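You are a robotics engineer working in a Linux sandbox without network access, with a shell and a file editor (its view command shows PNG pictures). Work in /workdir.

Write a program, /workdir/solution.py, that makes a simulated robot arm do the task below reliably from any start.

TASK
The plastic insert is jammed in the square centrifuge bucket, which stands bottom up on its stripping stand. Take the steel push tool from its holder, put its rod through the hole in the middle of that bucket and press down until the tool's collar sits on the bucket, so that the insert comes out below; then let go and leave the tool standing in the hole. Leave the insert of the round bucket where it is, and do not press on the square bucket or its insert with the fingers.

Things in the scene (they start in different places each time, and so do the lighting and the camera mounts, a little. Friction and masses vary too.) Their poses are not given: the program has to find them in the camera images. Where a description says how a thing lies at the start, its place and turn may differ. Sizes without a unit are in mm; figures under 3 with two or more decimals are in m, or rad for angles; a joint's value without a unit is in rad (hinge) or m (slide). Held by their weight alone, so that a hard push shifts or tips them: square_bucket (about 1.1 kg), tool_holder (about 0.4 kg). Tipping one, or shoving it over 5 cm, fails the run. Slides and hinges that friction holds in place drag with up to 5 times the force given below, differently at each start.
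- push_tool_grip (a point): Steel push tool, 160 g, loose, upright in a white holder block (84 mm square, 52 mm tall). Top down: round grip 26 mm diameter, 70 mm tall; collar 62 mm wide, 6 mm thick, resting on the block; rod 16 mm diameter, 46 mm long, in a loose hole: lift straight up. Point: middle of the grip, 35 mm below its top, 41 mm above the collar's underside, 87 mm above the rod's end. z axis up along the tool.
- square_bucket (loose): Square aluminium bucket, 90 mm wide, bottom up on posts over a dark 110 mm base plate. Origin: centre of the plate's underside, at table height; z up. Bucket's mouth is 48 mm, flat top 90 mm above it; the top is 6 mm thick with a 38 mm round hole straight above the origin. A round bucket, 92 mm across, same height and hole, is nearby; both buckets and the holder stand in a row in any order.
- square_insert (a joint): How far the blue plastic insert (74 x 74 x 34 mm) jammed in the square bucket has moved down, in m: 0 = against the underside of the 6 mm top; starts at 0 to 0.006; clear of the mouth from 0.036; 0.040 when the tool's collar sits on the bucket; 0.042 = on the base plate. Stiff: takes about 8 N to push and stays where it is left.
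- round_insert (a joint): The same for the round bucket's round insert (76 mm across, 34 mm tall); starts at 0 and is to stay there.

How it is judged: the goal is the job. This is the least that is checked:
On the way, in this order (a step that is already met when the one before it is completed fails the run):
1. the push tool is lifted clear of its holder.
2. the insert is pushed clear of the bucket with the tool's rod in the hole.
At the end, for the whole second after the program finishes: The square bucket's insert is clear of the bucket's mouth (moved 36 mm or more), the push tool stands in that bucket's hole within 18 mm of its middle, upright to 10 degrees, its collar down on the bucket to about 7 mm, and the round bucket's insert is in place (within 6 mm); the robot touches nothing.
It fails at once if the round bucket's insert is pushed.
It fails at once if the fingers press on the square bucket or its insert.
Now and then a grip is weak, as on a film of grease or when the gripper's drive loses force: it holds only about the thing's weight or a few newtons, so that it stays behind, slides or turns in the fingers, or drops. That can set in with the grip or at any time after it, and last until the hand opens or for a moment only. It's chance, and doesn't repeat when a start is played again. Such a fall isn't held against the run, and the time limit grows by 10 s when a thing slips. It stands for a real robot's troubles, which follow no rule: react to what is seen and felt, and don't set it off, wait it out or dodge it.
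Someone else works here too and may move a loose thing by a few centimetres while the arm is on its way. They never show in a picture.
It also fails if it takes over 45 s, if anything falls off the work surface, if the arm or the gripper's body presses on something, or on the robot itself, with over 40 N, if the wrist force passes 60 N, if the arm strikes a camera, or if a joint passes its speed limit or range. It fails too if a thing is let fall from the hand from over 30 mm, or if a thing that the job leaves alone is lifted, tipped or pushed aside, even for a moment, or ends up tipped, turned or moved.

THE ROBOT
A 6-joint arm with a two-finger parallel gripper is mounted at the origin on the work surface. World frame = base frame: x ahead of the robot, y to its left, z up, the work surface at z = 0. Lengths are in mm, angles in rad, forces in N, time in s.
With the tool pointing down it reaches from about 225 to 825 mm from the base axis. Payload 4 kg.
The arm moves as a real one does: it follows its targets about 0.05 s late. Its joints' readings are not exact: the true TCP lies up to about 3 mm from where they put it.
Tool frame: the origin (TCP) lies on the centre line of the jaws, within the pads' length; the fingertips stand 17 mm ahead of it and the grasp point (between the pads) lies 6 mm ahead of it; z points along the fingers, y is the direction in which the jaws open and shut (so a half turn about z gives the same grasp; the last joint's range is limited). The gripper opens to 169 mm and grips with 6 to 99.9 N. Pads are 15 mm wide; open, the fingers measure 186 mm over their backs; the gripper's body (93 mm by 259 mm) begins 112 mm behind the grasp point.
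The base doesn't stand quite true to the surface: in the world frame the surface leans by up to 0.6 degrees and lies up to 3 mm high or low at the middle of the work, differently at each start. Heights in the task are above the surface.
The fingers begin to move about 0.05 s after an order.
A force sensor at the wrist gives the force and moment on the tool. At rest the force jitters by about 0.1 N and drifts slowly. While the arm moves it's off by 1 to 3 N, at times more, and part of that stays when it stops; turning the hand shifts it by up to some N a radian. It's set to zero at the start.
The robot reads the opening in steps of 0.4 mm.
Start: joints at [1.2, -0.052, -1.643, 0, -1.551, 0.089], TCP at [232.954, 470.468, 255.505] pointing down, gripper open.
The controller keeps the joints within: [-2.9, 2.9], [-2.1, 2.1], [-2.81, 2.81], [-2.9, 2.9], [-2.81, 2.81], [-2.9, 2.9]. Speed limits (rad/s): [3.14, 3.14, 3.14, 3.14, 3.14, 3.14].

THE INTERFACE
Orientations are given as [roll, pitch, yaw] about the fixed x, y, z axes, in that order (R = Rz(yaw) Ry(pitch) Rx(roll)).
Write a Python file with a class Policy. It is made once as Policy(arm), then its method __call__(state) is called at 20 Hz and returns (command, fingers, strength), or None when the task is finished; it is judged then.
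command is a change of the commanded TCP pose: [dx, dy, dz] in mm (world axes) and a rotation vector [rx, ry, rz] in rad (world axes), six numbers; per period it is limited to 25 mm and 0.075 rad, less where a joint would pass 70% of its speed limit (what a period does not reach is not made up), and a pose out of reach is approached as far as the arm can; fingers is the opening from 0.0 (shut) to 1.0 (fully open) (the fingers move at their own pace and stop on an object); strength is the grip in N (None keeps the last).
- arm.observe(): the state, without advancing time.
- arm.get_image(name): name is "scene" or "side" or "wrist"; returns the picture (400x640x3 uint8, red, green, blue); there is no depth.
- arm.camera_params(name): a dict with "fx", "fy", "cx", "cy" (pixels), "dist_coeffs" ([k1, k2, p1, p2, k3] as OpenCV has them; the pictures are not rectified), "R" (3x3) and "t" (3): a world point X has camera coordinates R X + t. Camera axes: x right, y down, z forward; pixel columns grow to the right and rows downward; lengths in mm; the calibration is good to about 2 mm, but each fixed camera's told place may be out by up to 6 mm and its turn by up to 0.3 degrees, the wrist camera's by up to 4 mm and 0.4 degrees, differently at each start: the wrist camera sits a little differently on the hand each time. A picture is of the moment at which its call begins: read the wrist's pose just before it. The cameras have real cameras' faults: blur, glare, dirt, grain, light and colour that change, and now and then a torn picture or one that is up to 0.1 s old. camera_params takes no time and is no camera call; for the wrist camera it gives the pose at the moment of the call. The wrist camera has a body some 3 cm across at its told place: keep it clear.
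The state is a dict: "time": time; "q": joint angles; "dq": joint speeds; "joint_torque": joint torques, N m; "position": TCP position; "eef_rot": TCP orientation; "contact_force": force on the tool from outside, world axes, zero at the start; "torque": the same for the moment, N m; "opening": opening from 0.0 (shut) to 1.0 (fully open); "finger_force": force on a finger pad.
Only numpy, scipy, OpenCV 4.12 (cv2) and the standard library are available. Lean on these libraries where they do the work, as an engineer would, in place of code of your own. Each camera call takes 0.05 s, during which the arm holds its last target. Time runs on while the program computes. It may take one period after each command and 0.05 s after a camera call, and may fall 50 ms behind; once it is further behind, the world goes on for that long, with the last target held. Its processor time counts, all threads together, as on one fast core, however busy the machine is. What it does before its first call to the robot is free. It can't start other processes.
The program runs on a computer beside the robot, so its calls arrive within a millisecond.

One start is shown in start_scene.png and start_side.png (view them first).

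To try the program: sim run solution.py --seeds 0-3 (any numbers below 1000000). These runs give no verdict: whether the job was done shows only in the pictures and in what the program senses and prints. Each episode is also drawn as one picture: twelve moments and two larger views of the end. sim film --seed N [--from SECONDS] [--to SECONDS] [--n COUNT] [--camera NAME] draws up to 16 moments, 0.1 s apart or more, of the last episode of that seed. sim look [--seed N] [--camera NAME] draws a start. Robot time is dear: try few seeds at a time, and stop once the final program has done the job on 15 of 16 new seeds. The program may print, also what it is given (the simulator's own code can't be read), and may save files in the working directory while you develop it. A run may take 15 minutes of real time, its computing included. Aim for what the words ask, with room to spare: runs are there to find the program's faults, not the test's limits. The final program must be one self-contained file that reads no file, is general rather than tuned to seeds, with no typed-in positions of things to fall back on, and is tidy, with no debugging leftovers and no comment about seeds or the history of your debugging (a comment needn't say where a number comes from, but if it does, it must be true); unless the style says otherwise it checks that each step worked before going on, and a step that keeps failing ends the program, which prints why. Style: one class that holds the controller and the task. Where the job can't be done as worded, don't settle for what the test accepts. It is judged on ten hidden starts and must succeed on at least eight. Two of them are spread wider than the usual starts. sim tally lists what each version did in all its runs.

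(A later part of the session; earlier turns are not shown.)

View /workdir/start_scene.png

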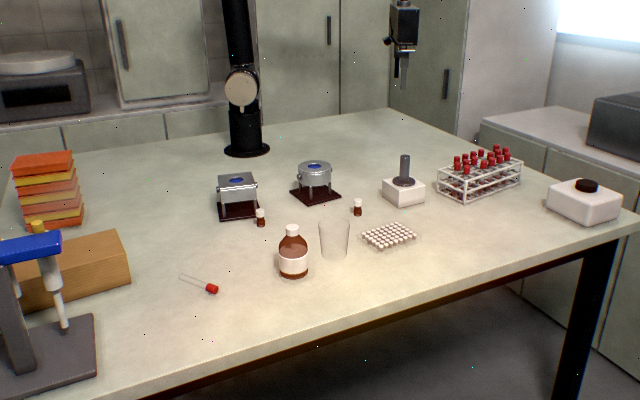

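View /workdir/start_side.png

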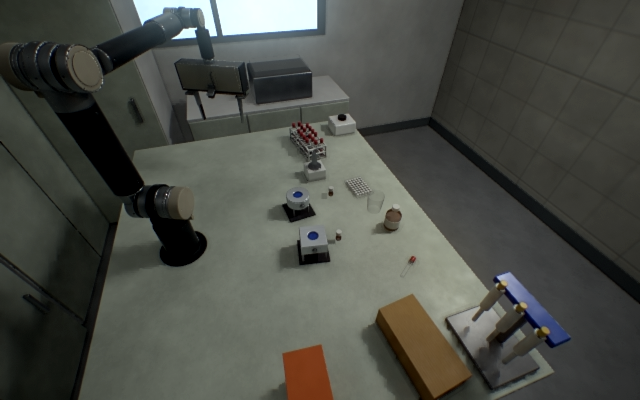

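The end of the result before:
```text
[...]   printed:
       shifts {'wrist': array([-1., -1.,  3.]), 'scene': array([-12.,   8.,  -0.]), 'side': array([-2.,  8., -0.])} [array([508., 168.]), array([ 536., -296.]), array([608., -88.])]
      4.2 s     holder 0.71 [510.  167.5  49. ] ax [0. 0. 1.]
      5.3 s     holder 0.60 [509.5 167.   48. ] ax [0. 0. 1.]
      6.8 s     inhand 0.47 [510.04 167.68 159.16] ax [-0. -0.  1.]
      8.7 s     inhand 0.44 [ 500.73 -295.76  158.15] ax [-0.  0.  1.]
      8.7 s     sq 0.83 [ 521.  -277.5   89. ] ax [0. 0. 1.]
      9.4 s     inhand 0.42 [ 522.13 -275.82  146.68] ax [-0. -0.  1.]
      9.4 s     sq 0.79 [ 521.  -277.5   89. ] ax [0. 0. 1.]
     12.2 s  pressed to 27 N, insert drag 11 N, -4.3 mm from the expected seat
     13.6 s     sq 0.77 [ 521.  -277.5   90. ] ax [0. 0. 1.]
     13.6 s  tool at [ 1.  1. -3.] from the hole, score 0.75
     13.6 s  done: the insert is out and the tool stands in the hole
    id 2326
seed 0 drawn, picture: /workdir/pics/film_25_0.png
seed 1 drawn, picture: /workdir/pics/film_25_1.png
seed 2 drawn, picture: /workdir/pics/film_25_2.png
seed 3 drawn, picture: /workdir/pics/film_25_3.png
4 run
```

View /workdir/pics/film_25_3.png

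```bash
cd /workdir; sim run dev.py --seeds 4-11 | grep -v -e '^ *printed' -e shifts -e drawn | cut -c1-230
```

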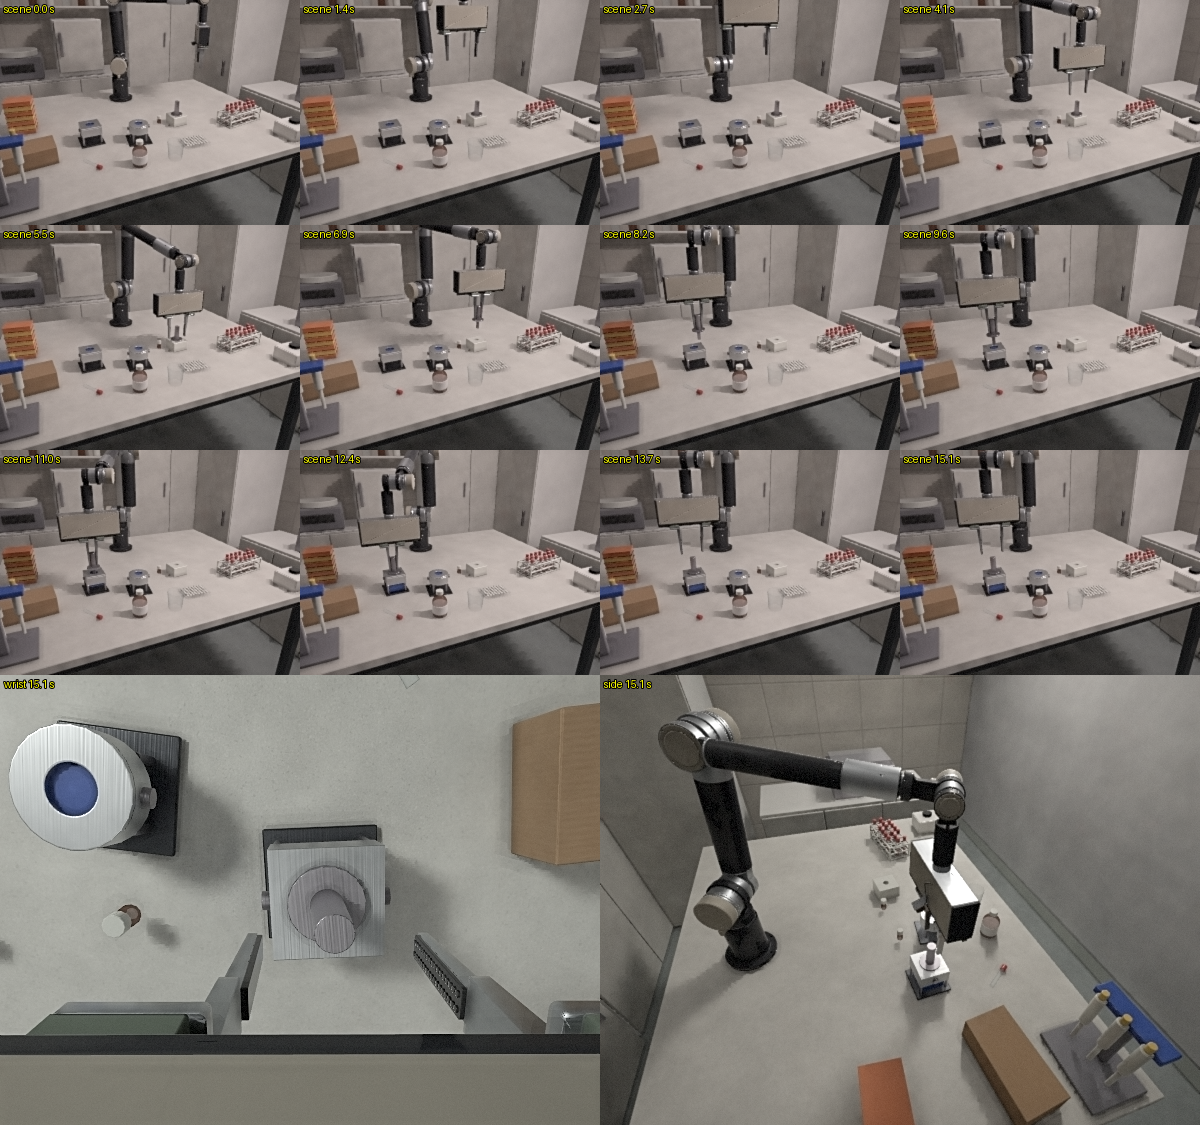

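```text
seed 4: ran (14.34 s, 0.29 s of it while the program computed)
  peaks (forces smoothed over 0.04 s; joint_speed as a share of its limit): {'wrist_N': 26.18, 'joint_speed': 0.32}
      4.1 s     holder 0.75 [676.   3.  52.] ax [0. 0. 1.]
      5.2 s     holder 0.60 [675.5   2.5  52. ] ax [0. 0. 1.]
      6.6 s     inhand 0.52 [674.85   2.85 156.94] ax [0. 0. 1.]
      8.0 s     inhand 0.46 [536.92 165.08 158.85] ax [-0. -0.  1.]
      8.0 s     sq 0.87 [576. 165.  91.] ax [0. 0. 1.]
      8.8 s     inhand 0.45 [577.29 163.44 148.41] ax [-0.  0.  1.]
      8.8 s     sq 0.76 [575.5 164.5  91. ] ax [0. 0. 1.]
     11.4 s  pressed to 27 N, insert drag 11 N, -0.9 mm from the expected seat
     12.9 s     sq 0.78 [576. 165.  92.] ax [0. 0. 1.]
     12.9 s  tool at [5. 2. 2.] from the hole, score 0.56
     12.9 s  done: the insert is out and the tool stands in the hole
    id 89075
seed 5: ran (14.58 s, 0.48 s of it while the program computed)
  peaks (forces smoothed over 0.04 s; joint_speed as a share of its limit): {'wrist_N': 26.45, 'joint_speed': 0.32}
      4.2 s     holder 0.50 [ 434.5 -162.5   49. ] ax [0. 0. 1.]
      5.3 s     holder 0.43 [ 434.  -162.5   47. ] ax [0. 0. 1.]
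      6.8 s     inhand 0.24 [ 434.17 -163.39  158.18] ax [ 0. -0.  1.]
      8.0 s     inhand 0.31 [513.34 -32.42 158.21] ax [-0. -0.  1.]
      8.0 s     sq 0.79 [547.5 -32.   90. ] ax [0. 0. 1.]
      8.9 s     inhand 0.29 [548.18 -32.91 147.5 ] ax [-0. -0.  1.]
      8.9 s     sq 0.62 [547.5 -32.   90. ] ax [0. 0. 1.]
     11.7 s  pressed to 27 N, insert drag 11 N, -4.1 mm from the expected seat
     13.1 s     sq 0.60 [547.5 -32.5  90. ] ax [0. 0. 1.]
     13.1 s  tool at [ 3.5 -0.5  0. ] from the hole, score 0.51
     13.1 s  done: the insert is out and the tool stands in the hole
    id 3834
seed 6: ran (14.87 s, 0.38 s of it while the program computed)
  peaks (forces smoothed over 0.04 s; joint_speed as a share of its limit): {'wrist_N': 26.12, 'joint_speed': 0.32}
      4.3 s     holder 0.58 [ 553.5 -265.5   50. ] ax [0. 0. 1.]
      5.4 s     holder 0.55 [ 553.5 -265.5   50. ] ax [0. 0. 1.]
      6.9 s     inhand 0.45 [ 553.11 -266.67  157.8 ] ax [ 0. -0.  1.]
      8.6 s     inhand 0.43 [409.22  68.25 159.09] ax [-0. -0.  1.]
      8.6 s     sq 0.81 [446.  67.  91.] ax [0. 0. 1.]
      9.4 s     inhand 0.40 [446.31  64.59 148.25] ax [0. 0. 1.]
      9.4 s     sq 0.75 [445.  67.  91.] ax [0. 0. 1.]
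     12.0 s  pressed to 27 N, insert drag 10 N, -1.9 mm from the expected seat
     13.4 s     sq 0.78 [445.5  67.   90. ] ax [0. 0. 1.]
     13.4 s  tool at [ 2.   0.5 -4. ] from the hole, score 0.53
     13.4 s  done: the insert is out and the tool stands in the hole
    id 95354
seed 7: ran (14.79 s, 0.34 s of it while the program computed)
  peaks (forces smoothed over 0.04 s; joint_speed as a share of its limit): {'wrist_N': 25.64, 'joint_speed': 0.32}
      4.2 s     holder 0.68 [471. 223.  54.] ax [0. 0. 1.]
      5.3 s     holder 0.62 [470.5 223.   52. ] ax [0. 0. 1.]
      6.8 s     inhand 0.43 [470.96 222.31 159.08] ax [-0. -0.  1.]
      8.4 s     inhand 0.44 [608.69 -84.77 158.07] ax [ 0. -0.  1.]
      8.4 s     sq 0.85 [643. -83.  90.] ax [0. 0. 1.]
      9.2 s     inhand 0.45 [643.86 -83.74 147.37] ax [-0. -0.  1.]
      9.2 s     sq 0.74 [643.  -83.5  91. ] ax [0. 0. 1.]
     11.9 s  pressed to 27 N, insert drag 11 N, -2.8 mm from the expected seat
     13.3 s     sq 0.72 [643.  -83.5  91. ] ax [0. 0. 1.]
     13.3 s  tool at [2. 0. 0.] from the hole, score 0.68
     13.3 s  done: the insert is out and the tool stands in the hole
    id 21078
seed 8: ran (20.37 s, 0.42 s of it while the program computed)
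  peaks (forces smoothed over 0.04 s; joint_speed as a share of its limit): {'wrist_N': 28.06, 'joint_speed': 0.32}; upsets: ['square_bucket was moved 16 mm at 13.5 s']
      4.3 s     holder 0.66 [ 563.  -182.5   48. ] ax [0. 0. 1.]
      5.4 s     holder 0.60 [ 562.5 -182.5   48. ] ax [0. 0. 1.]
      6.5 s  attempt 1: the grip went weak
      8.3 s  tool found at [ 564. -184.   50.], axis [0. 0. 1.], score 0.68
      9.4 s     holder 0.68 [ 563.  -182.5   49. ] ax [0. 0. 1.]
     10.5 s     holder 0.61 [ 562.5 -182.5   48. ] ax [0. 0. 1.]
     12.0 s     inhand 0.52 [ 563.07 -182.59  158.59] ax [-0.  0.  1.]
     14.0 s     inhand 0.50 [473.35 316.62 158.14] ax [-0. -0.  1.]
     14.0 s     sq 0.81 [517. 332.  86.] ax [0. 0. 1.]
     14.9 s     inhand 0.42 [519.28 330.67 143.47] ax [-0.  0.  1.]
     14.9 s     sq 0.74 [516.5 332.5  85. ] ax [0. 0. 1.]
     17.5 s  pressed to 29 N, insert drag 12 N, +0.6 mm from the expected seat
     18.9 s     sq 0.75 [516.5 331.5  86. ] ax [0. 0. 1.]
     18.9 s  tool at [ 2.  1. -4.] from the hole, score 0.58
     18.9 s  done: the insert is out and the tool stands in the hole
    id 84457
seed 9: ran (14.54 s, 0.49 s of it while the program computed)
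  peaks (forces smoothed over 0.04 s; joint_speed as a share of its limit): {'wrist_N': 28.58, 'joint_speed': 0.32}; upsets: ['square_bucket was moved 22 mm at 7.6 s']
      4.2 s     holder 0.70 [469.5 129.   51. ] ax [0. 0. 1.]
      5.3 s     holder 0.62 [468.5 129.   49. ] ax [0. 0. 1.]
      6.8 s     inhand 0.45 [468.98 128.75 158.27] ax [-0. -0.  1.]
      8.2 s     inhand 0.35 [385.94 -80.71 158.79] ax [-0.  0.  1.]
      8.2 s     sq 0.79 [398.5 -92.   90. ] ax [0. 0. 1.]
      8.9 s     inhand 0.34 [399.23 -92.36 147.44] ax [-0. -0.  1.]
      8.9 s     sq 0.76 [398.5 -92.   91. ] ax [0. 0. 1.]
     11.6 s  pressed to 29 N, insert drag 11 N, -2.9 mm from the expected seat
     13.1 s     sq 0.79 [398.5 -92.   90. ] ax [0. 0. 1.]
     13.1 s  tool at [ 3.  0. -1.] from the hole, score 0.55
     13.1 s  done: the insert is out and the tool stands in the hole
    id 37814
seed 10: ran (14.26 s, 0.41 s of it while the program computed)
  peaks (forces smoothed over 0.04 s; joint_speed as a share of its limit): {'wrist_N': 26.08, 'joint_speed': 0.32}
      4.2 s     holder 0.67 [499.5 127.   53. ] ax [0. 0. 1.]
      5.3 s     holder 0.56 [498.5 126.5  52. ] ax [0. 0. 1.]
      6.8 s     inhand 0.47 [499.03 126.11 159.13] ax [-0. -0.  1.]
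      8.0 s     inhand 0.47 [472.82 -25.9  158.34] ax [0. 0. 1.]
      8.0 s     sq 0.83 [508.5 -25.   90. ] ax [0. 0. 1.]
      8.8 s     inhand 0.45 [508.99 -26.01 147.55] ax [-0.  0.  1.]
      8.8 s     sq 0.69 [508. -25.  90.] ax [0. 0. 1.]
     11.4 s  pressed to 27 N, insert drag 11 N, -0.8 mm from the expected seat
     12.8 s     sq 0.75 [508.5 -25.   91. ] ax [0. 0. 1.]
     12.8 s  tool at [ 3.   0.5 -2. ] from the hole, score 0.60
     12.8 s  done: the insert is out and the tool stands in the hole
    id 8502
seed 11: ran (15.84 s, 0.49 s of it while the program computed)
  peaks (forces smoothed over 0.04 s; joint_speed as a share of its limit): {'wrist_N': 24.87, 'joint_speed': 0.35}
      4.5 s     holder 0.59 [ 469.5 -287.    47. ] ax [0. 0. 1.]
      5.6 s     holder 0.53 [ 469.  -286.5   48. ] ax [0. 0. 1.]
      7.1 s     inhand 0.45 [ 469.62 -287.09  159.33] ax [-0.  0.  1.]
      9.4 s     inhand 0.45 [376.24 319.66 157.95] ax [0. 0. 1.]
      9.4 s     sq 0.84 [412.  326.5  87. ] ax [0. 0. 1.]
     10.2 s     inhand 0.42 [413.47 325.78 144.5 ] ax [-0. -0.  1.]
     10.2 s     sq 0.75 [412.  326.5  87. ] ax [0. 0. 1.]
     12.9 s  pressed to 25 N, insert drag 8 N, -3.4 mm from the expected seat
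     14.4 s     sq 0.71 [412. 327.  87.] ax [0. 0. 1.]
     14.4 s  tool at [-0.5 -1.  -6. ] from the hole, score 0.57
     14.4 s  done: the insert is out and the tool stands in the hole
    id 32456
8 run
```

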